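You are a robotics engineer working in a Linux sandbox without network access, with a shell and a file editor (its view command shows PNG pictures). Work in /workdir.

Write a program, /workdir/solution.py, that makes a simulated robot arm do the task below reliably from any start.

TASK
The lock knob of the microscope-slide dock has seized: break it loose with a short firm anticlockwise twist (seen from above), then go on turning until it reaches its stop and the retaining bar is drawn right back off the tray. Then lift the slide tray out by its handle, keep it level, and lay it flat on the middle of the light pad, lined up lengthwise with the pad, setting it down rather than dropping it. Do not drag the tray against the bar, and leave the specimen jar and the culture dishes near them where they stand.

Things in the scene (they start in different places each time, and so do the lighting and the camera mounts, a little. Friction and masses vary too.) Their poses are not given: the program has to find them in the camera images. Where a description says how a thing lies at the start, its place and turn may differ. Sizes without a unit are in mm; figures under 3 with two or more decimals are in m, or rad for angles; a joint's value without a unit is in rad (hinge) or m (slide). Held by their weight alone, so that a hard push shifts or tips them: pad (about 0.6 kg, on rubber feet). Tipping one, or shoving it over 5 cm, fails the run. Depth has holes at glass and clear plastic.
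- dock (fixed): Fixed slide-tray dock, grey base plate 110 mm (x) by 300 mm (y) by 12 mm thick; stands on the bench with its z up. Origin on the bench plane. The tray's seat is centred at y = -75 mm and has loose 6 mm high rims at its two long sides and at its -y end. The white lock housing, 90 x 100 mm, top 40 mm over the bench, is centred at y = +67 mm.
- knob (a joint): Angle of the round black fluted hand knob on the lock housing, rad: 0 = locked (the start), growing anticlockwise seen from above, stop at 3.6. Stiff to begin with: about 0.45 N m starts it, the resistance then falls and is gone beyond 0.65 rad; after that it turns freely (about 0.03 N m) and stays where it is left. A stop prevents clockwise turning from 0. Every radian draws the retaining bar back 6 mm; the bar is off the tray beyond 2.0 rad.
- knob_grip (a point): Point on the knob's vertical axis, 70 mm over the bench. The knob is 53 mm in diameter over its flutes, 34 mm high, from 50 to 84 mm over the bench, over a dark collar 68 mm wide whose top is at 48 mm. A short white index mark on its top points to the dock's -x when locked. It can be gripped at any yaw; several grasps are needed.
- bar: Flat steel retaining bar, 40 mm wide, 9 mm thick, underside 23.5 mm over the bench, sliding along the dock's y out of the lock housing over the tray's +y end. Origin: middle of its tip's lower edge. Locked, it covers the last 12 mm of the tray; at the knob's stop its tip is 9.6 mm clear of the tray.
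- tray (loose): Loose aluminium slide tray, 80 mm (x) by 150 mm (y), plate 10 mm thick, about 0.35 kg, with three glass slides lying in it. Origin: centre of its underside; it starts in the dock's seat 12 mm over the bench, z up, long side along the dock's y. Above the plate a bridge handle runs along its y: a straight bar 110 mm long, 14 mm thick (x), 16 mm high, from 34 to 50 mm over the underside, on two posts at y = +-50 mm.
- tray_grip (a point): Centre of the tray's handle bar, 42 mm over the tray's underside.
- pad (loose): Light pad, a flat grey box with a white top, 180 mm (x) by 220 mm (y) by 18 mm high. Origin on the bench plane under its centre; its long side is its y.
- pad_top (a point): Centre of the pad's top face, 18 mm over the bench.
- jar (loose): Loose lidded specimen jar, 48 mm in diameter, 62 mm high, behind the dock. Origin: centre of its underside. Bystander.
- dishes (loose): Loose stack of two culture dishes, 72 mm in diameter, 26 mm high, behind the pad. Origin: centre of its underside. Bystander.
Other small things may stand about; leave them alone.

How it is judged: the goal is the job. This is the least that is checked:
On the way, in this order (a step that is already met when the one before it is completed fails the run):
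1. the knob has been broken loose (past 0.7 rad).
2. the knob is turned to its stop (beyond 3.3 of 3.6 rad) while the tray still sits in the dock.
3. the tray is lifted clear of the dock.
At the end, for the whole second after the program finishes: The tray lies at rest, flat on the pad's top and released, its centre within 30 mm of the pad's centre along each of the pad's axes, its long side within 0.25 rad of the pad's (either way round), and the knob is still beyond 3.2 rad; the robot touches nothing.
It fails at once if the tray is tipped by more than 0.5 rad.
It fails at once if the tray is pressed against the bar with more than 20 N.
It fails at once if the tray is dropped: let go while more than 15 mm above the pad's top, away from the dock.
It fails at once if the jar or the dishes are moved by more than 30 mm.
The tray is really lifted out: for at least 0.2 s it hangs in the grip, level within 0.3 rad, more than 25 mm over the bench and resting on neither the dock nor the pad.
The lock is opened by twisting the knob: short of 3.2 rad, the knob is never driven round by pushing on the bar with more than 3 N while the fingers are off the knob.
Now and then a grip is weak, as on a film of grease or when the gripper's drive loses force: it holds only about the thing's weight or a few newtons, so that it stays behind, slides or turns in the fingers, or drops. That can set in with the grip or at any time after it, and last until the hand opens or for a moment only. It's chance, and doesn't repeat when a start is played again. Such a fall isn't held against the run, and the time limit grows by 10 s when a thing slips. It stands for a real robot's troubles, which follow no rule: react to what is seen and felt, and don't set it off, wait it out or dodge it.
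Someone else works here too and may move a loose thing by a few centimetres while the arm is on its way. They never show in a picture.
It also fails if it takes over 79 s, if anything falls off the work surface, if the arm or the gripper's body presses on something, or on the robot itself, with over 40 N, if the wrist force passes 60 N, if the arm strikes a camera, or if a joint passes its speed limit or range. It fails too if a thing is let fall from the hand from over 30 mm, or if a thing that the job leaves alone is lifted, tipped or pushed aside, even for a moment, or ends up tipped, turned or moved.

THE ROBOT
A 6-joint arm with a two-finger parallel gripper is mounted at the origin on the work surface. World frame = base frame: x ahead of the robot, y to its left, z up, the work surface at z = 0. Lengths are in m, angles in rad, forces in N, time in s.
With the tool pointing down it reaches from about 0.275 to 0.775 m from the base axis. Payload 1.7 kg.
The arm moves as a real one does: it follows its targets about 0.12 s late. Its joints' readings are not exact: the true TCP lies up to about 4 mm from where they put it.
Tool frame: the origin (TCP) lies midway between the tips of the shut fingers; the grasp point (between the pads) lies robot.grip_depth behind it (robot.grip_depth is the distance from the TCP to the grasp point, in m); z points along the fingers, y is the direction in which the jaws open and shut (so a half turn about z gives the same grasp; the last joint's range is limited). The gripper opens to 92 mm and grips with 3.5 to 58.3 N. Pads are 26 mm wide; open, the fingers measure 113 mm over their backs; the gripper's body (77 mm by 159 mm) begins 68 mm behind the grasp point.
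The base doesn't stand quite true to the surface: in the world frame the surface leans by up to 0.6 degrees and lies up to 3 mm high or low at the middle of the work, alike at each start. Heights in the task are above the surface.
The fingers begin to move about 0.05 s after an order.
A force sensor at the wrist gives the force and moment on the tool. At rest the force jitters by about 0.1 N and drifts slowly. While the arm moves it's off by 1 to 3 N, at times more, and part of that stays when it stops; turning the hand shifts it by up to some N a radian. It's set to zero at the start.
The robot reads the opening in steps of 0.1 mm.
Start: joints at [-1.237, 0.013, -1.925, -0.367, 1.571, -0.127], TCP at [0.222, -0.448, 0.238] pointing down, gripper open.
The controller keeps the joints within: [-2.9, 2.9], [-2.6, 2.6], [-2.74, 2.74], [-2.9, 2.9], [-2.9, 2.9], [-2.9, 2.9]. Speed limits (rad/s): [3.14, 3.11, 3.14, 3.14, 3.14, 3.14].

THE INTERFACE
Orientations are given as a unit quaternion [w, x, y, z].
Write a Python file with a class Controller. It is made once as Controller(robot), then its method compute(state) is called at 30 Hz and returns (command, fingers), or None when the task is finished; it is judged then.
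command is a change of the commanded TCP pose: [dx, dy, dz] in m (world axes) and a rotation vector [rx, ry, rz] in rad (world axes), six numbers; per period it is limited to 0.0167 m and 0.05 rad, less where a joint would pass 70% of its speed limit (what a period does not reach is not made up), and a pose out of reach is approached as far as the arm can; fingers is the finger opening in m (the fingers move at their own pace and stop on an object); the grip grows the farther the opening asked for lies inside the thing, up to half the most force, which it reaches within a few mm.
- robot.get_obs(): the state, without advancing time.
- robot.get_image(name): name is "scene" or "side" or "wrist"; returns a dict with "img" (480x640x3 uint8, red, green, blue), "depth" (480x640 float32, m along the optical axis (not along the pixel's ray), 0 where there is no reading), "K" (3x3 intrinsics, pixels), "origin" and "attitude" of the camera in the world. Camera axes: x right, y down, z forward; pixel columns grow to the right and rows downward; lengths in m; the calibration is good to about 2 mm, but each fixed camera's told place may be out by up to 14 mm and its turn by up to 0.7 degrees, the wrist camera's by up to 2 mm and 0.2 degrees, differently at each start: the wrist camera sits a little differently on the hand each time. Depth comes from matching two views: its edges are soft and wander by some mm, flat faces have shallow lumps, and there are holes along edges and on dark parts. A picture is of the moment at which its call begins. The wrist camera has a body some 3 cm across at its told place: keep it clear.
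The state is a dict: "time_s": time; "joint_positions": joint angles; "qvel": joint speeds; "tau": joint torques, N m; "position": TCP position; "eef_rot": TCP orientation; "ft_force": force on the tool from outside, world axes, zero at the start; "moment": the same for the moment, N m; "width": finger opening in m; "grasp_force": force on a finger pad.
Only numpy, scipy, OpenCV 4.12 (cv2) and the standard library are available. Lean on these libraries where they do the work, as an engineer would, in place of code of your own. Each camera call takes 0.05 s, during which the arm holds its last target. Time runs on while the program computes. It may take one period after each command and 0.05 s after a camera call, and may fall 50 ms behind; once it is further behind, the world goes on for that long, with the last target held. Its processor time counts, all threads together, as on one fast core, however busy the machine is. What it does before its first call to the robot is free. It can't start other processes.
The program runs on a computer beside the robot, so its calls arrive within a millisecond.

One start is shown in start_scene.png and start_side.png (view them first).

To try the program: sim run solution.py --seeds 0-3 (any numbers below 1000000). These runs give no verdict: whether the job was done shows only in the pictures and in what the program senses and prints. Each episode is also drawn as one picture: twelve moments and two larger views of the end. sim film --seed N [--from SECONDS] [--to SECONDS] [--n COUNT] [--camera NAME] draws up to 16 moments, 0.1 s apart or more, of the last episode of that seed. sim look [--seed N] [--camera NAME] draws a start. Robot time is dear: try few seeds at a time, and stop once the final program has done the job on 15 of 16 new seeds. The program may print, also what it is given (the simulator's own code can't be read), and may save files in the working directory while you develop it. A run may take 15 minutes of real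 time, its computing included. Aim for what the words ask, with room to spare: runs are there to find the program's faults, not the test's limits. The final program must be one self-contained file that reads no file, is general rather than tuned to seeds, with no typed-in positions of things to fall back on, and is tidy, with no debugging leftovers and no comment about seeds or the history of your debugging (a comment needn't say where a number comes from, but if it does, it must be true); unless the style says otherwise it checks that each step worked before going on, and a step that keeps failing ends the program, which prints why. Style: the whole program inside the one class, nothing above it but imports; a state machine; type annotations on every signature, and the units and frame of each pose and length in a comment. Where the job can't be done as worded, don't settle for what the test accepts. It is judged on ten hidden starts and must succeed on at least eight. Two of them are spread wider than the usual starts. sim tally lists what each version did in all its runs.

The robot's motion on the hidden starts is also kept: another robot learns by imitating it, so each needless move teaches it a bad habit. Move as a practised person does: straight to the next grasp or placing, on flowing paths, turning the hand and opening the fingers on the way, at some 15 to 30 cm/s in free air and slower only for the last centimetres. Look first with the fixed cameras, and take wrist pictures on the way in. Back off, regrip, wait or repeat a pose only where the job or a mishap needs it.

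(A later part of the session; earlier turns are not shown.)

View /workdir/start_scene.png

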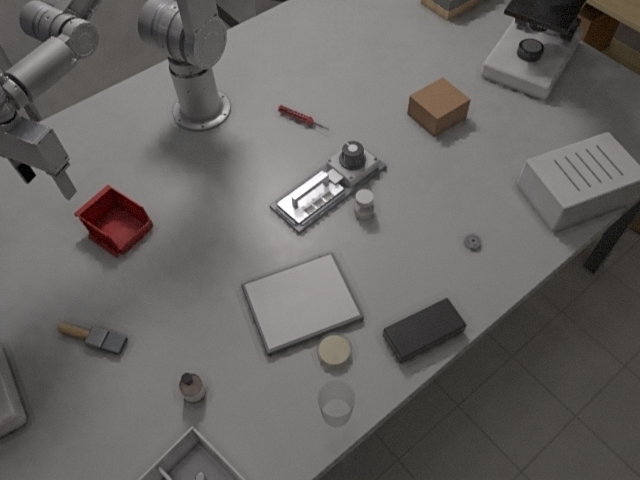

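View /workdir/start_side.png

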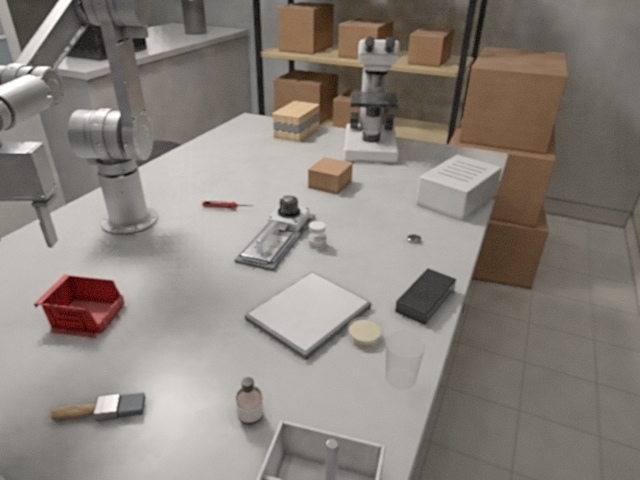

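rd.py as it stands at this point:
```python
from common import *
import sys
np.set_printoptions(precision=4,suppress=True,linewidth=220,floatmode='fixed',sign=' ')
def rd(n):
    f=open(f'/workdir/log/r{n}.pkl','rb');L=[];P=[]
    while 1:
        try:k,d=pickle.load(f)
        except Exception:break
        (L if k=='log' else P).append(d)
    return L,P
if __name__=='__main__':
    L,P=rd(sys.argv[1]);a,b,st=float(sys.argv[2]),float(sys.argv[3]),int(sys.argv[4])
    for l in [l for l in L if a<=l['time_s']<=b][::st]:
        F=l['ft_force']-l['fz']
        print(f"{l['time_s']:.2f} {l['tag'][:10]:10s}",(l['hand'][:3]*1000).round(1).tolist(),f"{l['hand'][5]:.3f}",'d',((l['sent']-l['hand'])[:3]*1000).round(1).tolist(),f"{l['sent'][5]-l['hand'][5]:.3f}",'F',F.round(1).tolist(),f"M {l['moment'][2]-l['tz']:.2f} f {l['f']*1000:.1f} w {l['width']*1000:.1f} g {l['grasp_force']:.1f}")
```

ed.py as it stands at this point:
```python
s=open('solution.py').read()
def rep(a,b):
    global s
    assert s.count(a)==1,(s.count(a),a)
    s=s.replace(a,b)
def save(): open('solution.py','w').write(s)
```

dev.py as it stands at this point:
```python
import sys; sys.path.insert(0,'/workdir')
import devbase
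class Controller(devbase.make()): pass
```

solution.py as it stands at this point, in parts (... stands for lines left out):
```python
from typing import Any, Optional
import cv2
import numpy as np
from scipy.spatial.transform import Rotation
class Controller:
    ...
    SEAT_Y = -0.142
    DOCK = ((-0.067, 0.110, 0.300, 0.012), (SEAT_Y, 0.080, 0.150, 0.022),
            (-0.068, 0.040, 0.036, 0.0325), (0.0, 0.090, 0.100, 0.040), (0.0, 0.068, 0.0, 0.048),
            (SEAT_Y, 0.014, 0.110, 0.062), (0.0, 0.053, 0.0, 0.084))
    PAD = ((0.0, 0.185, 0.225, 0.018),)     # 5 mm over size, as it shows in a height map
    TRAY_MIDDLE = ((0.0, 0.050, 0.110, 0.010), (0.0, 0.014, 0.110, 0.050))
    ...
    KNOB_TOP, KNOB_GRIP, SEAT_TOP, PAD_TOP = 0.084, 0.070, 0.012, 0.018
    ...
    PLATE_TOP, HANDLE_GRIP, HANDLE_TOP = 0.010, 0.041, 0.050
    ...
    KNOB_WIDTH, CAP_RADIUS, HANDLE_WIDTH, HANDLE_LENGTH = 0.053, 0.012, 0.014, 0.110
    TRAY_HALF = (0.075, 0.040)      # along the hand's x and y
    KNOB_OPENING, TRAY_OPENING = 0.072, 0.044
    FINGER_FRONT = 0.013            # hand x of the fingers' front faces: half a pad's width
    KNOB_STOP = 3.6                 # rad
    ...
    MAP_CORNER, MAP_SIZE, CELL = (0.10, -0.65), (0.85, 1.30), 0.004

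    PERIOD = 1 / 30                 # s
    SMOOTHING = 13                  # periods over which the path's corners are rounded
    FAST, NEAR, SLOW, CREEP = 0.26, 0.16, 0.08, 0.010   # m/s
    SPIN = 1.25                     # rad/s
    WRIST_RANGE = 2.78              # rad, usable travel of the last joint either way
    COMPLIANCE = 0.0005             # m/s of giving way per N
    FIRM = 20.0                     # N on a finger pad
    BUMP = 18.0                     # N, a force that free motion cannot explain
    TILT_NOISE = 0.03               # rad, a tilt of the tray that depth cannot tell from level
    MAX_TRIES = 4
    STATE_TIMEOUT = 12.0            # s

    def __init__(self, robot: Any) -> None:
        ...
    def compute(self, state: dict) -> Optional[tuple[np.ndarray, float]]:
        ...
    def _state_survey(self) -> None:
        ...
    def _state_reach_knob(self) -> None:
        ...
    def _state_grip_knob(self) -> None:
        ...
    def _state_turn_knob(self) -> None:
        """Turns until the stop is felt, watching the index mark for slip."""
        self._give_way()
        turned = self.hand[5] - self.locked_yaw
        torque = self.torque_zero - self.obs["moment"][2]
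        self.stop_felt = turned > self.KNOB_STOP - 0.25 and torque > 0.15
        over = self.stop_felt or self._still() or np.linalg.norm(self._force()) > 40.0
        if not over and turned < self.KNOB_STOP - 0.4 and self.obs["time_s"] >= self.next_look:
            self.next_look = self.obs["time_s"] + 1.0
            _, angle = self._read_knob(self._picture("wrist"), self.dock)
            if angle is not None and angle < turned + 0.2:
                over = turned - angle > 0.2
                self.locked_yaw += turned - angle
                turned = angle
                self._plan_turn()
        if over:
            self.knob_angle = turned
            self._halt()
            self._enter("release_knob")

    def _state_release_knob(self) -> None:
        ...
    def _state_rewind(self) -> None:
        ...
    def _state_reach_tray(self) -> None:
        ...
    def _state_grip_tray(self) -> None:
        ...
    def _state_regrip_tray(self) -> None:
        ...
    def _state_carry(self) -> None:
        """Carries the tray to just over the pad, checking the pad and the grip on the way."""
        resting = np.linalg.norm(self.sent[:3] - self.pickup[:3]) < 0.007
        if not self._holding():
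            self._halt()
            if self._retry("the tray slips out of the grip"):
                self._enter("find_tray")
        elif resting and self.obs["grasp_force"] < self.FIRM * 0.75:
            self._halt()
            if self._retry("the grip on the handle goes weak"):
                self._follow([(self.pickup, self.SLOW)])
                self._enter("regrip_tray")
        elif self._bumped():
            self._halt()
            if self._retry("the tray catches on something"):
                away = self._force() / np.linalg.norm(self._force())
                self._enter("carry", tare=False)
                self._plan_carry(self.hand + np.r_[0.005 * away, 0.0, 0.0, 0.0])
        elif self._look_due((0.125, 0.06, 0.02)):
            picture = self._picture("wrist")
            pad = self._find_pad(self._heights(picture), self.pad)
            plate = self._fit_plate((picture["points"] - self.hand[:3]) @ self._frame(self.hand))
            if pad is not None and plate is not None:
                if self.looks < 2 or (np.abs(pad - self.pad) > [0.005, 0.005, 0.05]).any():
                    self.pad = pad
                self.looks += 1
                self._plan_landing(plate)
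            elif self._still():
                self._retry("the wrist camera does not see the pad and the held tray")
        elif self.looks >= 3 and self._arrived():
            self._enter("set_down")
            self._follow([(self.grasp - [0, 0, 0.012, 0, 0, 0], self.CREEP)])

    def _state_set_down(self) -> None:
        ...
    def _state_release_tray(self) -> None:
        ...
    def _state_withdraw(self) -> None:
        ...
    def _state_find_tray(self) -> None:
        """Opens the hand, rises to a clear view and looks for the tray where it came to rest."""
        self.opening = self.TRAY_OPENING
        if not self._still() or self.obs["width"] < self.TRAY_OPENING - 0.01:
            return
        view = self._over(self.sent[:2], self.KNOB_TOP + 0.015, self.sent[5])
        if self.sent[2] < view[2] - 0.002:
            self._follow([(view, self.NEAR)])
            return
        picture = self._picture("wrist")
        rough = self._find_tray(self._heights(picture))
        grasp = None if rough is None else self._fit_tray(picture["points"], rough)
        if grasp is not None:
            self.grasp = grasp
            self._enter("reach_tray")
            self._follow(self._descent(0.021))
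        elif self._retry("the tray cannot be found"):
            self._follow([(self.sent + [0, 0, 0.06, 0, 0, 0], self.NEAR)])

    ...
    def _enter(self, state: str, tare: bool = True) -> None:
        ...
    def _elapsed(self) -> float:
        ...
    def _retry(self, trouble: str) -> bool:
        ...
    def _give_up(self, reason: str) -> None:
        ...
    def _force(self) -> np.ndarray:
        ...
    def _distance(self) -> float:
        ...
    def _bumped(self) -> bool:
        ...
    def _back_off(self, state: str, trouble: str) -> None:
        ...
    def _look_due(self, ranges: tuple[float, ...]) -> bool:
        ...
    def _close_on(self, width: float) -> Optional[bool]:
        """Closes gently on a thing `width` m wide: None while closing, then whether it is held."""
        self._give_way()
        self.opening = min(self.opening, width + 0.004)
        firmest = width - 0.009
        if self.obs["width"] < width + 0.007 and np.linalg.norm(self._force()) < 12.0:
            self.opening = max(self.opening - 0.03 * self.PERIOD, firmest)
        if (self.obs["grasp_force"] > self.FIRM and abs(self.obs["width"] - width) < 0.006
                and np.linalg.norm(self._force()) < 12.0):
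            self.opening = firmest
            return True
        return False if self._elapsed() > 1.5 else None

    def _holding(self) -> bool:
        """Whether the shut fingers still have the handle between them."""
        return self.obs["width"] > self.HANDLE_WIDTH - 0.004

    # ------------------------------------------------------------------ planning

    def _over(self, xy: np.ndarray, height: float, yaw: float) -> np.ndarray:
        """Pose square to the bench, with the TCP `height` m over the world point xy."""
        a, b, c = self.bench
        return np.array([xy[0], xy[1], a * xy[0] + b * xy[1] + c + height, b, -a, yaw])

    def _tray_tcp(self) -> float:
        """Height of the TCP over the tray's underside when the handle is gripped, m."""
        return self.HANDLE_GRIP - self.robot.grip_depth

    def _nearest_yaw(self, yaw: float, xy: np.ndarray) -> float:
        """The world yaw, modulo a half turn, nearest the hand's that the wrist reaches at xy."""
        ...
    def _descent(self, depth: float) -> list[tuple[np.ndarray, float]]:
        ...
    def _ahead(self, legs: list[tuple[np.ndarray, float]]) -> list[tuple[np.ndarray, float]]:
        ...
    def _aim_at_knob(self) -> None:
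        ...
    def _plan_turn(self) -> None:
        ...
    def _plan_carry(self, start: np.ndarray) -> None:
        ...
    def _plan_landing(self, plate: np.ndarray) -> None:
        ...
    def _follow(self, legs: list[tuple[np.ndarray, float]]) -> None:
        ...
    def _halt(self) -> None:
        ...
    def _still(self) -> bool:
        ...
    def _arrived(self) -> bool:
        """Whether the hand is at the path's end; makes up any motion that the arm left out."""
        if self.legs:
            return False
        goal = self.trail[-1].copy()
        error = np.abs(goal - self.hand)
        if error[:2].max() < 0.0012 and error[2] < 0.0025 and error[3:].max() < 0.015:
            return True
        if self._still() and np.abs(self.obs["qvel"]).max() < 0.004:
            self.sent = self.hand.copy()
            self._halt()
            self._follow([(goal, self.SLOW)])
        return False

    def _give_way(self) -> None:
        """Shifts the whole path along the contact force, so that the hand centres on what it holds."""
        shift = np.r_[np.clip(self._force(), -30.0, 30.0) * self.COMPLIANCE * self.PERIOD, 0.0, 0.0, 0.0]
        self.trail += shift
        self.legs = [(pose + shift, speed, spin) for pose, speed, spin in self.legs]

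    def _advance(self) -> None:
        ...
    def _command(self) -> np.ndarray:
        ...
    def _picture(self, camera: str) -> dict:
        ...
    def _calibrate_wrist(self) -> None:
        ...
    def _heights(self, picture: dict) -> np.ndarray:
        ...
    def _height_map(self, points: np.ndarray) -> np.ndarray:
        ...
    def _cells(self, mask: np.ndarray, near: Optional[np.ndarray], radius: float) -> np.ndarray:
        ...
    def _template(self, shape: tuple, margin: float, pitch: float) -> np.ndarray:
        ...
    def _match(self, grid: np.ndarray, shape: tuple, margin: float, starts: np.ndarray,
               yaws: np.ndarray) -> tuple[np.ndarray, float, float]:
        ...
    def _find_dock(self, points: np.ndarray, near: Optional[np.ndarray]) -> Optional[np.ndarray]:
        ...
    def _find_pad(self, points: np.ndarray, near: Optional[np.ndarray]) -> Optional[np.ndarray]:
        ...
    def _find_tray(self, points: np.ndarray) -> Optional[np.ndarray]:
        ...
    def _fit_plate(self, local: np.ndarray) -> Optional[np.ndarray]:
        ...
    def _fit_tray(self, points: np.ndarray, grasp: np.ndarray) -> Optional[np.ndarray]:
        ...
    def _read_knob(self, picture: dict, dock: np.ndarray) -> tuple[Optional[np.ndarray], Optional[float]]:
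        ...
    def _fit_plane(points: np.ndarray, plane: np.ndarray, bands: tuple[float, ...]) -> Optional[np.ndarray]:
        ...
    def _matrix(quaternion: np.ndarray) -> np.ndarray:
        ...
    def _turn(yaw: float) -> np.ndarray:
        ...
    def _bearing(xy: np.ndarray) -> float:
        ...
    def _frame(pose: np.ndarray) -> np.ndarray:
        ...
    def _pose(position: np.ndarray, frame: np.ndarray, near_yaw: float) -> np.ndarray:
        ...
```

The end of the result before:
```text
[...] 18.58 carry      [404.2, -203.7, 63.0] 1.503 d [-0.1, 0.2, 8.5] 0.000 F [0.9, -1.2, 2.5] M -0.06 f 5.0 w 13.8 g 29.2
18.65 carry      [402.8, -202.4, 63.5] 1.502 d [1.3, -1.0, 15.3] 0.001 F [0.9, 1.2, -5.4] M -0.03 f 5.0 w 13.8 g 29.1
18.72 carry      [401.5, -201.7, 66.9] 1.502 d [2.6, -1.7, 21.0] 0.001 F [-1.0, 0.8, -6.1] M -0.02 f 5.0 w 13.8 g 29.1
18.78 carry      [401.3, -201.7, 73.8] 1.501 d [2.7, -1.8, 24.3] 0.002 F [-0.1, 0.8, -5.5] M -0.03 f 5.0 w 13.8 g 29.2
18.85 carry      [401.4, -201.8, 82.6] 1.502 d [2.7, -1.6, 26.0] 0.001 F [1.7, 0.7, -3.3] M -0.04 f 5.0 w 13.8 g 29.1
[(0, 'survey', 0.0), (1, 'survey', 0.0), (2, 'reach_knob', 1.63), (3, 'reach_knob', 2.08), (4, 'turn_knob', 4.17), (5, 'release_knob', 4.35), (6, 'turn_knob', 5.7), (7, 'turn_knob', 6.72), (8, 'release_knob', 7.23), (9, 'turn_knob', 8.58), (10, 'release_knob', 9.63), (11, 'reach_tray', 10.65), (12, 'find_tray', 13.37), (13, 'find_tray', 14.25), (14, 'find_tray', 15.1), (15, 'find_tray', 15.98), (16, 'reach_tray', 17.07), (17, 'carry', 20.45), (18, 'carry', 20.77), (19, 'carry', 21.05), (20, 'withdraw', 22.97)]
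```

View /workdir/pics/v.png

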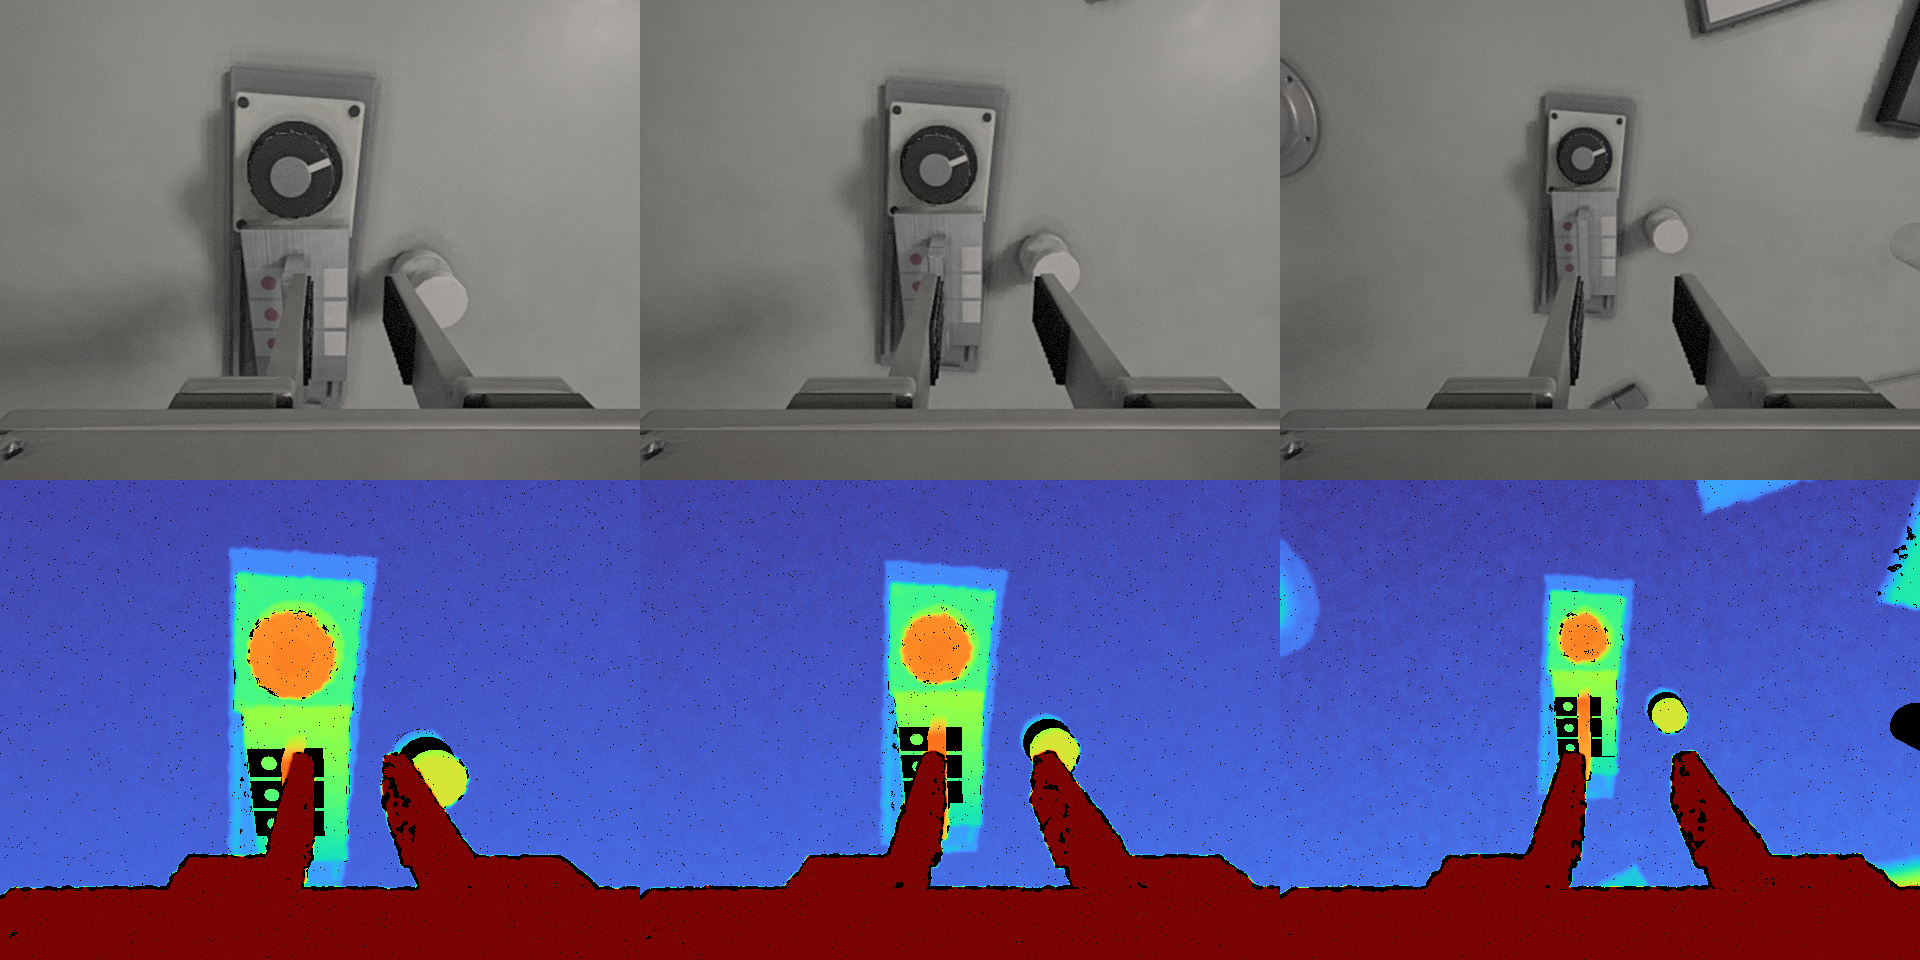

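```bash
cd /workdir; python3 rd.py 6 4.7 8.9 3; python3 rd.py 7 4.5 8.0 4
```

```text
4.72 grip_knob  [608.3, 316.9, 57.7] -2.279 d [-0.1, 0.3, -0.7] -0.000 F [0.6, -0.6, 0.2] M -0.00 f 53.0 w 56.4 g 0.0
4.83 grip_knob  [608.3, 316.9, 57.7] -2.279 d [-0.1, 0.2, -0.7] -0.000 F [0.6, -0.6, 0.1] M -0.00 f 50.0 w 53.4 g 0.0
4.92 turn_knob  [608.3, 317.0, 57.7] -2.279 d [-0.0, 0.1, -0.7] 0.001 F [-1.6, -1.6, 1.3] M 0.01 f 44.0 w 51.6 g 29.1
5.03 turn_knob  [608.3, 317.0, 57.7] -2.279 d [-0.1, 0.0, -0.6] 0.018 F [-1.3, -1.6, 1.3] M 0.01 f 44.0 w 51.7 g 21.7
5.12 turn_knob  [608.3, 317.0, 57.7] -2.268 d [-0.2, -0.1, -0.5] 0.058 F [-1.4, -1.9, 1.0] M -0.03 f 44.0 w 51.7 g 21.6
5.22 turn_knob  [608.3, 317.0, 57.6] -2.232 d [-0.2, -0.1, -0.5] 0.103 F [-1.3, -1.0, 1.8] M -0.48 f 44.0 w 51.7 g 21.7
5.33 turn_knob  [608.3, 317.0, 57.6] -2.166 d [-0.3, -0.1, -0.3] 0.127 F [-0.7, 0.1, 2.3] M -0.57 f 44.0 w 51.7 g 21.7
5.42 turn_knob  [608.2, 317.0, 57.6] -2.083 d [-0.3, -0.1, -0.2] 0.134 F [-2.2, 0.4, 4.2] M -0.46 f 44.0 w 51.7 g 21.7
5.53 turn_knob  [608.2, 317.0, 57.6] -1.994 d [-0.5, -0.2, 0.1] 0.135 F [-3.9, -0.6, 5.7] M -0.29 f 44.0 w 51.7 g 21.7
5.62 turn_knob  [608.2, 317.0, 57.6] -1.904 d [-0.6, -0.2, 0.5] 0.135 F [-3.3, -0.6, 8.0] M -0.11 f 44.0 w 51.7 g 21.7
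5.78 turn_knob  [608.2, 317.0, 57.6] -1.778 d [-0.8, -0.2, 1.0] 0.132 F [-3.4, -1.8, 11.1] M 0.10 f 44.0 w 51.7 g 21.7
5.88 turn_knob  [608.1, 317.0, 57.6] -1.695 d [-0.7, -0.2, 1.3] 0.153 F [2.3, -0.6, 5.5] M 0.20 f 44.0 w 51.7 g 21.5
5.97 turn_knob  [608.1, 316.9, 57.7] -1.594 d [-0.5, -0.1, 1.3] 0.169 F [5.8, 3.2, 0.5] M -0.05 f 44.0 w 51.7 g 21.5
6.08 turn_knob  [608.1, 317.0, 57.6] -1.482 d [-0.2, 0.0, 1.4] 0.181 F [4.5, 2.5, 2.1] M -0.06 f 44.0 w 51.7 g 21.6
6.17 turn_knob  [608.1, 317.0, 57.6] -1.362 d [0.0, 0.1, 1.5] 0.185 F [4.9, 2.8, 1.8] M -0.05 f 44.0 w 51.7 g 21.6
6.28 turn_knob  [608.1, 317.0, 57.6] -1.238 d [0.2, 0.2, 1.6] 0.187 F [3.9, 0.2, 1.8] M -0.06 f 44.0 w 51.7 g 21.6
6.38 turn_knob  [608.1, 317.0, 57.6] -1.113 d [0.4, 0.3, 1.7] 0.187 F [2.9, 2.3, 2.1] M -0.05 f 44.0 w 51.7 g 21.6
6.47 turn_knob  [608.1, 317.0, 57.6] -0.988 d [0.5, 0.4, 1.8] 0.187 F [2.7, 1.9, 3.6] M -0.06 f 44.0 w 51.7 g 21.6
6.58 turn_knob  [608.1, 316.9, 57.6] -0.863 d [0.6, 0.4, 1.9] 0.187 F [1.0, 0.1, 1.8] M -0.08 f 44.0 w 51.7 g 21.6
6.67 turn_knob  [608.1, 316.9, 57.6] -0.738 d [0.6, 0.4, 2.0] 0.187 F [-0.0, -0.2, 1.8] M -0.06 f 44.0 w 51.7 g 21.6
6.83 turn_knob  [608.1, 316.9, 57.6] -0.578 d [0.6, 0.4, 2.1] 0.174 F [0.9, -0.0, 3.7] M -0.07 f 44.0 w 51.7 g 21.7
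6.92 turn_knob  [608.1, 316.9, 57.6] -0.465 d [0.7, 0.4, 2.3] 0.208 F [-0.4, -1.0, 5.0] M -0.07 f 44.0 w 51.7 g 21.7
7.03 turn_knob  [608.1, 316.9, 57.6] -0.327 d [0.7, 0.4, 2.6] 0.217 F [-0.2, -0.0, 3.9] M -0.07 f 44.0 w 51.7 g 21.7
7.12 turn_knob  [608.1, 316.9, 57.6] -0.182 d [0.6, 0.3, 2.8] 0.214 F [1.0, -1.0, 5.0] M -0.07 f 44.0 w 51.7 g 21.6
7.22 turn_knob  [608.1, 316.9, 57.6] -0.039 d [0.6, 0.3, 3.1] 0.196 F [-0.6, -1.5, 5.1] M -0.06 f 44.0 w 51.7 g 21.7
7.33 turn_knob  [608.0, 316.8, 57.6] 0.093 d [0.7, 0.3, 3.3] 0.189 F [1.6, -0.2, 1.3] M -0.06 f 44.0 w 51.7 g 21.6
7.42 turn_knob  [608.0, 316.8, 57.7] 0.220 d [0.9, 0.3, 3.3] 0.187 F [3.5, -1.5, 0.3] M -0.06 f 44.0 w 51.7 g 21.7
7.53 turn_knob  [608.0, 316.8, 57.7] 0.346 d [1.2, 0.3, 3.3] 0.187 F [5.3, 0.1, 1.6] M -0.06 f 44.0 w 51.7 g 21.7
7.62 turn_knob  [608.0, 316.8, 57.7] 0.471 d [1.4, 0.2, 3.3] 0.186 F [5.0, -1.1, -0.4] M -0.06 f 44.0 w 51.7 g 21.7
7.72 turn_knob  [608.0, 316.8, 57.7] 0.596 d [1.6, 0.2, 3.2] 0.193 F [5.1, -1.5, -4.1] M -0.06 f 44.0 w 51.7 g 21.7
7.88 turn_knob  [608.0, 316.8, 57.7] 0.748 d [1.9, 0.2, 2.9] 0.189 F [5.6, -1.3, -4.7] M -0.05 f 44.0 w 51.7 g 21.7
7.97 turn_knob  [608.0, 316.7, 57.7] 0.873 d [2.2, 0.1, 2.6] 0.201 F [5.7, -1.1, -6.2] M -0.05 f 44.0 w 51.7 g 21.8
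8.07 turn_knob  [608.1, 316.7, 57.7] 1.008 d [2.5, 0.1, 2.2] 0.179 F [6.0, -0.4, -7.9] M -0.05 f 44.0 w 51.7 g 21.8
8.18 turn_knob  [608.1, 316.8, 57.7] 1.130 d [2.6, -0.1, 1.9] 0.134 F [1.6, -3.7, -4.5] M -0.04 f 44.0 w 51.7 g 21.6
8.28 turn_knob  [608.2, 316.8, 57.7] 1.222 d [2.4, -0.3, 1.9] 0.074 F [-4.2, -5.8, -0.4] M -0.04 f 44.0 w 51.7 g 21.6
8.38 turn_knob  [608.2, 316.8, 57.7] 1.275 d [2.2, -0.6, 1.9] 0.034 F [-3.8, -5.6, -0.6] M -0.02 f 44.0 w 51.7 g 21.6
8.47 turn_knob  [608.2, 316.8, 57.7] 1.301 d [2.1, -0.9, 1.9] 0.021 F [-2.5, -6.2, -0.3] M -0.02 f 44.0 w 51.7 g 21.6
8.57 turn_knob  [608.2, 316.8, 57.7] 1.317 d [1.9, -1.2, 1.8] 0.017 F [-3.1, -6.0, -1.1] M -0.04 f 44.0 w 51.7 g 21.6
8.68 release_kn [608.2, 316.8, 57.7] 1.327 d [1.9, -1.3, 1.8] 0.011 F [0.0, 0.9, 0.4] M -0.43 f 72.0 w 51.7 g 21.6
8.78 reach_tray [608.2, 317.1, 57.8] 1.338 d [1.8, -1.6, 2.3] -0.000 F [0.0, 0.0, 0.0] M 0.00 f 72.0 w 57.4 g 0.0
4.51 grip_knob  [465.8, -201.4, 64.0] -1.485 d [0.8, -0.2, -2.3] 0.000 F [-0.4, 0.0, 0.1] M -0.01 f 54.0 w 57.2 g 0.0
4.64 grip_knob  [465.8, -201.4, 62.7] -1.485 d [0.8, -0.2, -1.0] 0.000 F [1.4, 0.3, 1.5] M -0.02 f 50.0 w 53.4 g 1.5
4.78 turn_knob  [466.5, -201.5, 62.7] -1.485 d [-0.1, 0.2, -0.6] 0.004 F [-6.0, 5.7, 10.6] M -0.00 f 44.0 w 51.6 g 29.2
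4.91 turn_knob  [466.5, -201.5, 62.7] -1.479 d [-0.5, 0.5, 0.1] 0.042 F [-6.3, 5.2, 10.2] M -0.06 f 44.0 w 51.6 g 29.2
5.04 turn_knob  [466.5, -201.5, 62.7] -1.438 d [-0.9, 0.9, 0.8] 0.104 F [-8.4, 6.6, 12.4] M -0.58 f 44.0 w 51.6 g 29.2
5.17 turn_knob  [466.3, -201.4, 62.8] -1.346 d [-0.8, 0.9, 0.9] 0.131 F [3.8, -1.6, -4.2] M -0.51 f 44.0 w 51.6 g 29.2
5.31 turn_knob  [466.2, -201.4, 62.8] -1.230 d [-0.3, 0.8, 0.4] 0.135 F [5.5, -2.7, -6.7] M -0.30 f 44.0 w 51.6 g 29.2
5.44 turn_knob  [466.1, -201.5, 62.8] -1.110 d [-0.0, 0.7, 0.1] 0.135 F [2.0, -1.7, -3.8] M -0.09 f 44.0 w 51.6 g 29.2
5.62 turn_knob  [466.0, -201.6, 62.8] -0.961 d [0.0, 0.7, -0.1] 0.145 F [-0.6, -1.7, -3.0] M 0.13 f 44.0 w 51.6 g 29.2
5.76 turn_knob  [466.0, -201.6, 62.8] -0.832 d [-0.1, 0.6, -0.3] 0.167 F [-1.7, -1.5, -2.6] M -0.07 f 44.0 w 51.6 g 29.1
5.89 turn_knob  [466.0, -201.7, 62.8] -0.682 d [-0.3, 0.5, -0.4] 0.182 F [-5.2, -1.6, -2.1] M -0.08 f 44.0 w 51.6 g 29.1
6.03 turn_knob  [465.9, -201.8, 62.8] -0.519 d [-0.5, 0.4, -0.5] 0.185 F [-4.7, -4.7, -1.6] M -0.09 f 44.0 w 51.6 g 29.1
6.16 turn_knob  [465.8, -201.9, 62.8] -0.352 d [-0.7, 0.1, -0.7] 0.185 F [-3.7, -7.5, -2.4] M -0.07 f 44.0 w 51.6 g 29.1
6.29 turn_knob  [465.8, -202.0, 62.8] -0.184 d [-0.9, -0.3, -0.9] 0.184 F [-3.1, -7.8, -4.6] M -0.06 f 44.0 w 51.6 g 29.1
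6.42 turn_knob  [465.7, -202.2, 62.9] -0.017 d [-0.9, -0.6, -1.4] 0.183 F [0.5, -6.5, -7.3] M -0.07 f 44.0 w 51.6 g 29.1
6.61 turn_knob  [465.8, -202.4, 62.8] 0.199 d [-1.1, -0.6, -1.4] 0.149 F [-6.0, -1.9, 3.9] M -0.07 f 44.0 w 51.6 g 29.1
6.74 turn_knob  [465.8, -202.5, 62.8] 0.340 d [-1.5, -0.6, -1.3] 0.203 F [-3.6, -2.5, 0.8] M -0.08 f 44.0 w 51.6 g 29.1
6.88 turn_knob  [465.8, -202.6, 62.8] 0.526 d [-1.7, -0.7, -1.4] 0.213 F [-0.3, -4.7, -3.5] M -0.07 f 44.0 w 51.6 g 29.1
7.01 turn_knob  [465.8, -202.8, 62.9] 0.720 d [-1.4, -1.0, -1.9] 0.196 F [6.3, -6.5, -8.1] M -0.06 f 44.0 w 51.6 g 29.1
7.14 turn_knob  [466.0, -202.9, 62.8] 0.899 d [-1.4, -1.1, -1.9] 0.184 F [1.2, -2.9, 1.4] M -0.07 f 44.0 w 51.6 g 29.1
7.28 turn_knob  [466.1, -203.0, 62.8] 1.068 d [-1.5, -1.3, -1.7] 0.182 F [1.2, -3.4, 1.6] M -0.07 f 44.0 w 51.6 g 29.1
7.41 turn_knob  [466.2, -203.1, 62.8] 1.235 d [-1.4, -1.4, -1.7] 0.182 F [2.5, -3.3, -0.8] M -0.07 f 44.0 w 51.6 g 29.1
7.54 turn_knob  [466.4, -203.1, 62.8] 1.402 d [-1.5, -1.5, -1.7] 0.189 F [1.8, -2.2, 0.7] M -0.06 f 44.0 w 51.6 g 29.1
7.72 turn_knob  [466.4, -203.1, 62.7] 1.592 d [-1.5, -1.7, -1.5] 0.195 F [-1.4, -1.5, 0.2] M -0.03 f 44.0 w 54.3 g 0.0
7.86 turn_knob  [466.2, -203.0, 62.4] 1.769 d [-1.5, -1.9, -1.2] 0.175 F [-2.0, -1.8, 0.3] M -0.01 f 44.0 w 55.8 g 0.0
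7.99 turn_knob  [466.2, -202.9, 62.4] 1.925 d [-1.6, -2.0, -1.1] 0.105 F [-2.2, -0.8, 0.4] M 0.01 f 44.0 w 56.0 g 0.0
```

```bash
cd /workdir; python3 - <<'E'
from ed import *
import ed
rep("COMPLIANCE = 0.0005             # m/s of giving way per N","COMPLIANCE, SLACK = 0.00016, 5.0    # m/s of giving way per N, beyond so many N")
rep('''        shift = np.r_[np.clip(self._force(), -30.0, 30.0) * self.COMPLIANCE * self.PERIOD, 0.0, 0.0, 0.0]
''','''        force = self._force()
        excess = force * (1.0 - self.SLACK / max(np.linalg.norm(force), self.SLACK))
        shift = np.r_[excess * self.COMPLIANCE * self.PERIOD, 0.0, 0.0, 0.0]
''')
rep("np.linalg.norm(self._force()) > 40.0","np.linalg.norm(self._force()) > 2 * self.BUMP")
a=ed.s.index("        self._give_way()\n        self.opening = min"); b=ed.s.index("    def _holding")
ed.s=ed.s[:a]+'''        self._give_way()
        self.opening = min(self.opening, width + 0.004)
        firmest = width - 0.009
        if self.obs["width"] > self.opening + 0.005 and self.obs["grasp_force"] < 1.0:
            return None
        if np.linalg.norm(self._force()) > self.BUMP:
            return None
        if self.obs["grasp_force"] > self.FIRM and abs(self.obs["width"] - width) < 0.006:
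            self.opening = firmest
            return True
        if self.opening <= firmest:
            return False
        self.opening = max(self.opening - 0.03 * self.PERIOD, firmest)
        return None

'''+ed.s[b:]
rep('''        if self._still() and np.abs(self.obs["qvel"]).max() < 0.004:
''','''        if self._still() and error[:3].max() < 0.0035 and error[3:].max() < 0.015:
            return True     # joint friction holds the arm this far off
        if self._still() and np.abs(self.obs["qvel"]).max() < 0.004:
''')
rep('''            if self._retry("the tray slips out of the grip"):
                self._enter("find_tray")
''','''            if self._retry("the tray slips out of the grip"):
                self._follow([(self._lookout(self.hand[:2]), self.NEAR)])
                self._enter("find_tray")
''')
rep('''        view = self._over(self.sent[:2], self.KNOB_TOP + 0.015, self.sent[5])
''','''        view = self._lookout(self.sent[:2])
''')
rep('''        grasp = None if rough is None else self._fit_tray(picture["points"], rough)
        if grasp is not None:
            self.grasp = grasp
''','''        if rough is not None:
            grasp = self._fit_tray(picture["points"], rough)
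            self.grasp = rough if grasp is None else grasp
''')
rep('''    def _tray_tcp(self)''','''    def _lookout(self, xy: np.ndarray) -> np.ndarray:
        """Pose over the world point xy (m), no lower than the hand is and clear of the knob."""
        pose = self._over(xy, self.KNOB_TOP + 0.018, self.sent[5])
        pose[2] = max(pose[2], self.sent[2])
        return pose

    def _tray_tcp(self)''')
save()
E
sed -i 's/f"{st\[.time_s.\]:.2f} {s.state}",s.sent/f"{st['"'"'time_s'"'"']:.2f} {s.state}",s.sent/' devbase.py
cat > summ.py <<'E'
from rd import *
for n in sys.argv[1:]:
    L,P=rd(n);o={}
    for l in L: o[l['tag']]=max(o.get(l['tag'],0),np.linalg.norm(l['ft_force']))
    q=np.array([l['joint_positions'] for l in L])
    print(n,{k:round(float(v)) for k,v in o.items()},'q6',q[:,5].min().round(2),q[:,5].max().round(2),'M',round(min(l['moment'][2] for l in L),2))
E
sim run dev.py --seeds 7,20,21,22 | grep -v -e '^       ' ; python3 summ.py 9 10 11 12
```

```text
seed 7: ran (15.4 s, 0.05 s of it while the program computed)
  peaks (forces smoothed over 0.04 s; joint_speed as a share of its limit): {'wrist_N': 20.92, 'joint_speed': 0.46}
  printed:
    log 10
    0.00 reach_knob [ 0.2223 -0.4475  0.2379  0.0012  0.0004 -1.1102]
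    2.82 grip_knob [ 0.4152 -0.086   0.0607 -0.0132 -0.0028 -2.2108]
    3.22 turn_knob [ 0.4151 -0.0859  0.0609 -0.0132 -0.0028 -2.2106]
    7.03 release_knob [ 0.4152 -0.087   0.0612 -0.0132 -0.0028  1.4067]
    7.17 reach_tray [ 0.4152 -0.087   0.0619 -0.0132 -0.0028  1.4067]
    9.00 grip_tray [ 0.3921 -0.2252  0.0453 -0.0183  0.0006  1.4144]
    9.37 carry [ 0.3921 -0.2252  0.0453 -0.0183  0.0006  1.4144]
    12.65 set_down [ 0.6356  0.1658  0.0497 -0.013  -0.0038  1.774 ]
    13.15 release_tray [ 0.6356  0.1658  0.0467 -0.013  -0.0039  1.774 ]
    13.32 withdraw [ 0.6356  0.1658  0.0468 -0.013  -0.0039  1.774 ]
    Done: the knob is at its stop and the tray lies on the pad.
    14.05 done [ 0.6356  0.1658  0.1066 -0.013  -0.0039  1.774 ]
seed 20: ran (15.32 s)
  peaks (forces smoothed over 0.04 s; joint_speed as a share of its limit): {'wrist_N': 17.6, 'joint_speed': 0.46}
  printed:
    log 11
    0.00 reach_knob [ 0.2223 -0.4476  0.2379  0.0012  0.0004 -1.1102]
    2.40 grip_knob [ 0.4676 -0.2458  0.0617 -0.0159 -0.0023 -2.0388]
    2.83 turn_knob [ 0.4675 -0.2458  0.0618 -0.0159 -0.0023 -2.0386]
    6.72 release_knob [ 0.4671 -0.2461  0.063  -0.0159 -0.0023  1.5786]
    6.85 reach_tray [ 0.4671 -0.2461  0.0637 -0.0159 -0.0023  1.5786]
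    8.65 grip_tray [ 0.4694 -0.3878  0.0465 -0.0194  0.0035  1.5868]
    9.02 carry [ 0.4694 -0.3878  0.0465 -0.0194  0.0035  1.5868]
    12.53 set_down [ 0.6168  0.128   0.0495 -0.0143 -0.0024  1.854 ]
    13.03 release_tray [ 0.6168  0.128   0.0465 -0.0143 -0.0025  1.854 ]
    13.20 withdraw [ 0.6168  0.128   0.0465 -0.0143 -0.0025  1.854 ]
    Done: the knob is at its stop and the tray lies on the pad.
    13.97 done [ 0.6168  0.128   0.1065 -0.0143 -0.0025  1.854 ]
seed 21: ran (15.93 s)
  peaks (forces smoothed over 0.04 s; joint_speed as a share of its limit): {'wrist_N': 10.36, 'joint_speed': 0.46}
  printed:
    log 12
    0.00 reach_knob [ 0.2223 -0.4475  0.2379  0.0012  0.0004 -1.1101]
    4.10 grip_knob [ 0.6568  0.1946  0.059  -0.0103 -0.003  -2.2748]
    4.50 turn_knob [ 0.6568  0.1946  0.059  -0.0103 -0.003  -2.2746]
    8.35 release_knob [ 0.6563  0.1945  0.0592 -0.0103 -0.003   1.3431]
    8.48 reach_tray [ 0.6563  0.1945  0.0599 -0.0103 -0.003   1.3431]
    10.28 grip_tray [ 0.6242  0.0577  0.0429 -0.0117 -0.0046  1.3308]
    10.65 carry [ 0.6242  0.0577  0.0429 -0.0117 -0.0046  1.3308]
    13.15 set_down [ 0.5938 -0.261   0.0543 -0.0156 -0.0016  1.322 ]
    13.68 release_tray [ 0.5938 -0.261   0.0509 -0.0156 -0.0016  1.322 ]
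    13.85 withdraw [ 0.5938 -0.261   0.051  -0.0156 -0.0016  1.322 ]
    Done: the knob is at its stop and the tray lies on the pad.
    14.58 done [ 0.5938 -0.261   0.1109 -0.0156 -0.0016  1.322 ]
seed 22: ran (15.57 s, 0.05 s of it while the program computed)
  peaks (forces smoothed over 0.04 s; joint_speed as a share of its limit): {'wrist_N': 24.58, 'joint_speed': 0.46}
  printed:
    log 9
    0.00 reach_knob [ 0.2223 -0.4475  0.2379  0.0012  0.0004 -1.1101]
    2.72 grip_knob [ 0.4412 -0.1358  0.0609 -0.0169 -0.0008 -1.9328]
    3.65 turn_knob [ 0.4404 -0.1356  0.0622 -0.0169 -0.0008 -1.9326]
    7.47 release_knob [ 0.4412 -0.1359  0.0628 -0.0169 -0.0008  1.6848]
    7.60 reach_tray [ 0.4412 -0.1358  0.0635 -0.0169 -0.0008  1.6848]
    9.40 grip_tray [ 0.4544 -0.2756  0.0451 -0.0163  0.0014  1.6645]
    9.77 carry [ 0.4544 -0.2756  0.0451 -0.0163  0.0014  1.6645]
    12.78 set_down [ 0.5102  0.098   0.05   -0.0104 -0.0025  1.788 ]
    13.28 release_tray [ 0.5102  0.098   0.047  -0.0104 -0.0025  1.788 ]
    13.45 withdraw [ 0.5102  0.098   0.047  -0.0104 -0.0025  1.788 ]
    Done: the knob is at its stop and the tray lies on the pad.
    14.22 done [ 0.5102  0.098   0.107  -0.0104 -0.0025  1.788 ]
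seed 7 drawn, picture: /workdir/pics/film_26_7.png
seed 20 drawn, picture: /workdir/pics/film_26_20.png
seed 21 drawn, picture: /workdir/pics/film_26_21.png
seed 22 drawn, picture: /workdir/pics/film_26_22.png
4 run
9 {'reach_knob': 4, 'grip_knob': 25, 'turn_knob': 24, 'release_knob': 7, 'reach_tray': 3, 'grip_tray': 2, 'carry': 5, 'set_down': 3, 'release_tray': 13, 'withdraw': 3, 'done': 2} q6 -2.34 1.5 M -1.22
10 {'reach_knob': 5, 'grip_knob': 22, 'turn_knob': 22, 'release_knob': 11, 'reach_tray': 4, 'grip_tray': 3, 'carry': 7, 'set_down': 5, 'release_tray': 10, 'withdraw': 4, 'done': 3} q6 -2.07 1.86 M -1.15
11 {'reach_knob': 4, 'grip_knob': 18, 'turn_knob': 20, 'release_knob': 19, 'reach_tray': 6, 'grip_tray': 5, 'carry': 8, 'set_down': 6, 'release_tray': 11, 'withdraw': 6, 'done': 5} q6 -2.38 1.44 M -1.29
12 {'reach_knob': 3, 'grip_knob': 1, 'turn_knob': 11, 'release_knob': 7, 'reach_tray': 3, 'grip_tray': 2, 'carry': 5, 'set_down': 3, 'release_tray': 12, 'withdraw': 3, 'done': 1} q6 -1.83 2.47 M -0.95
```

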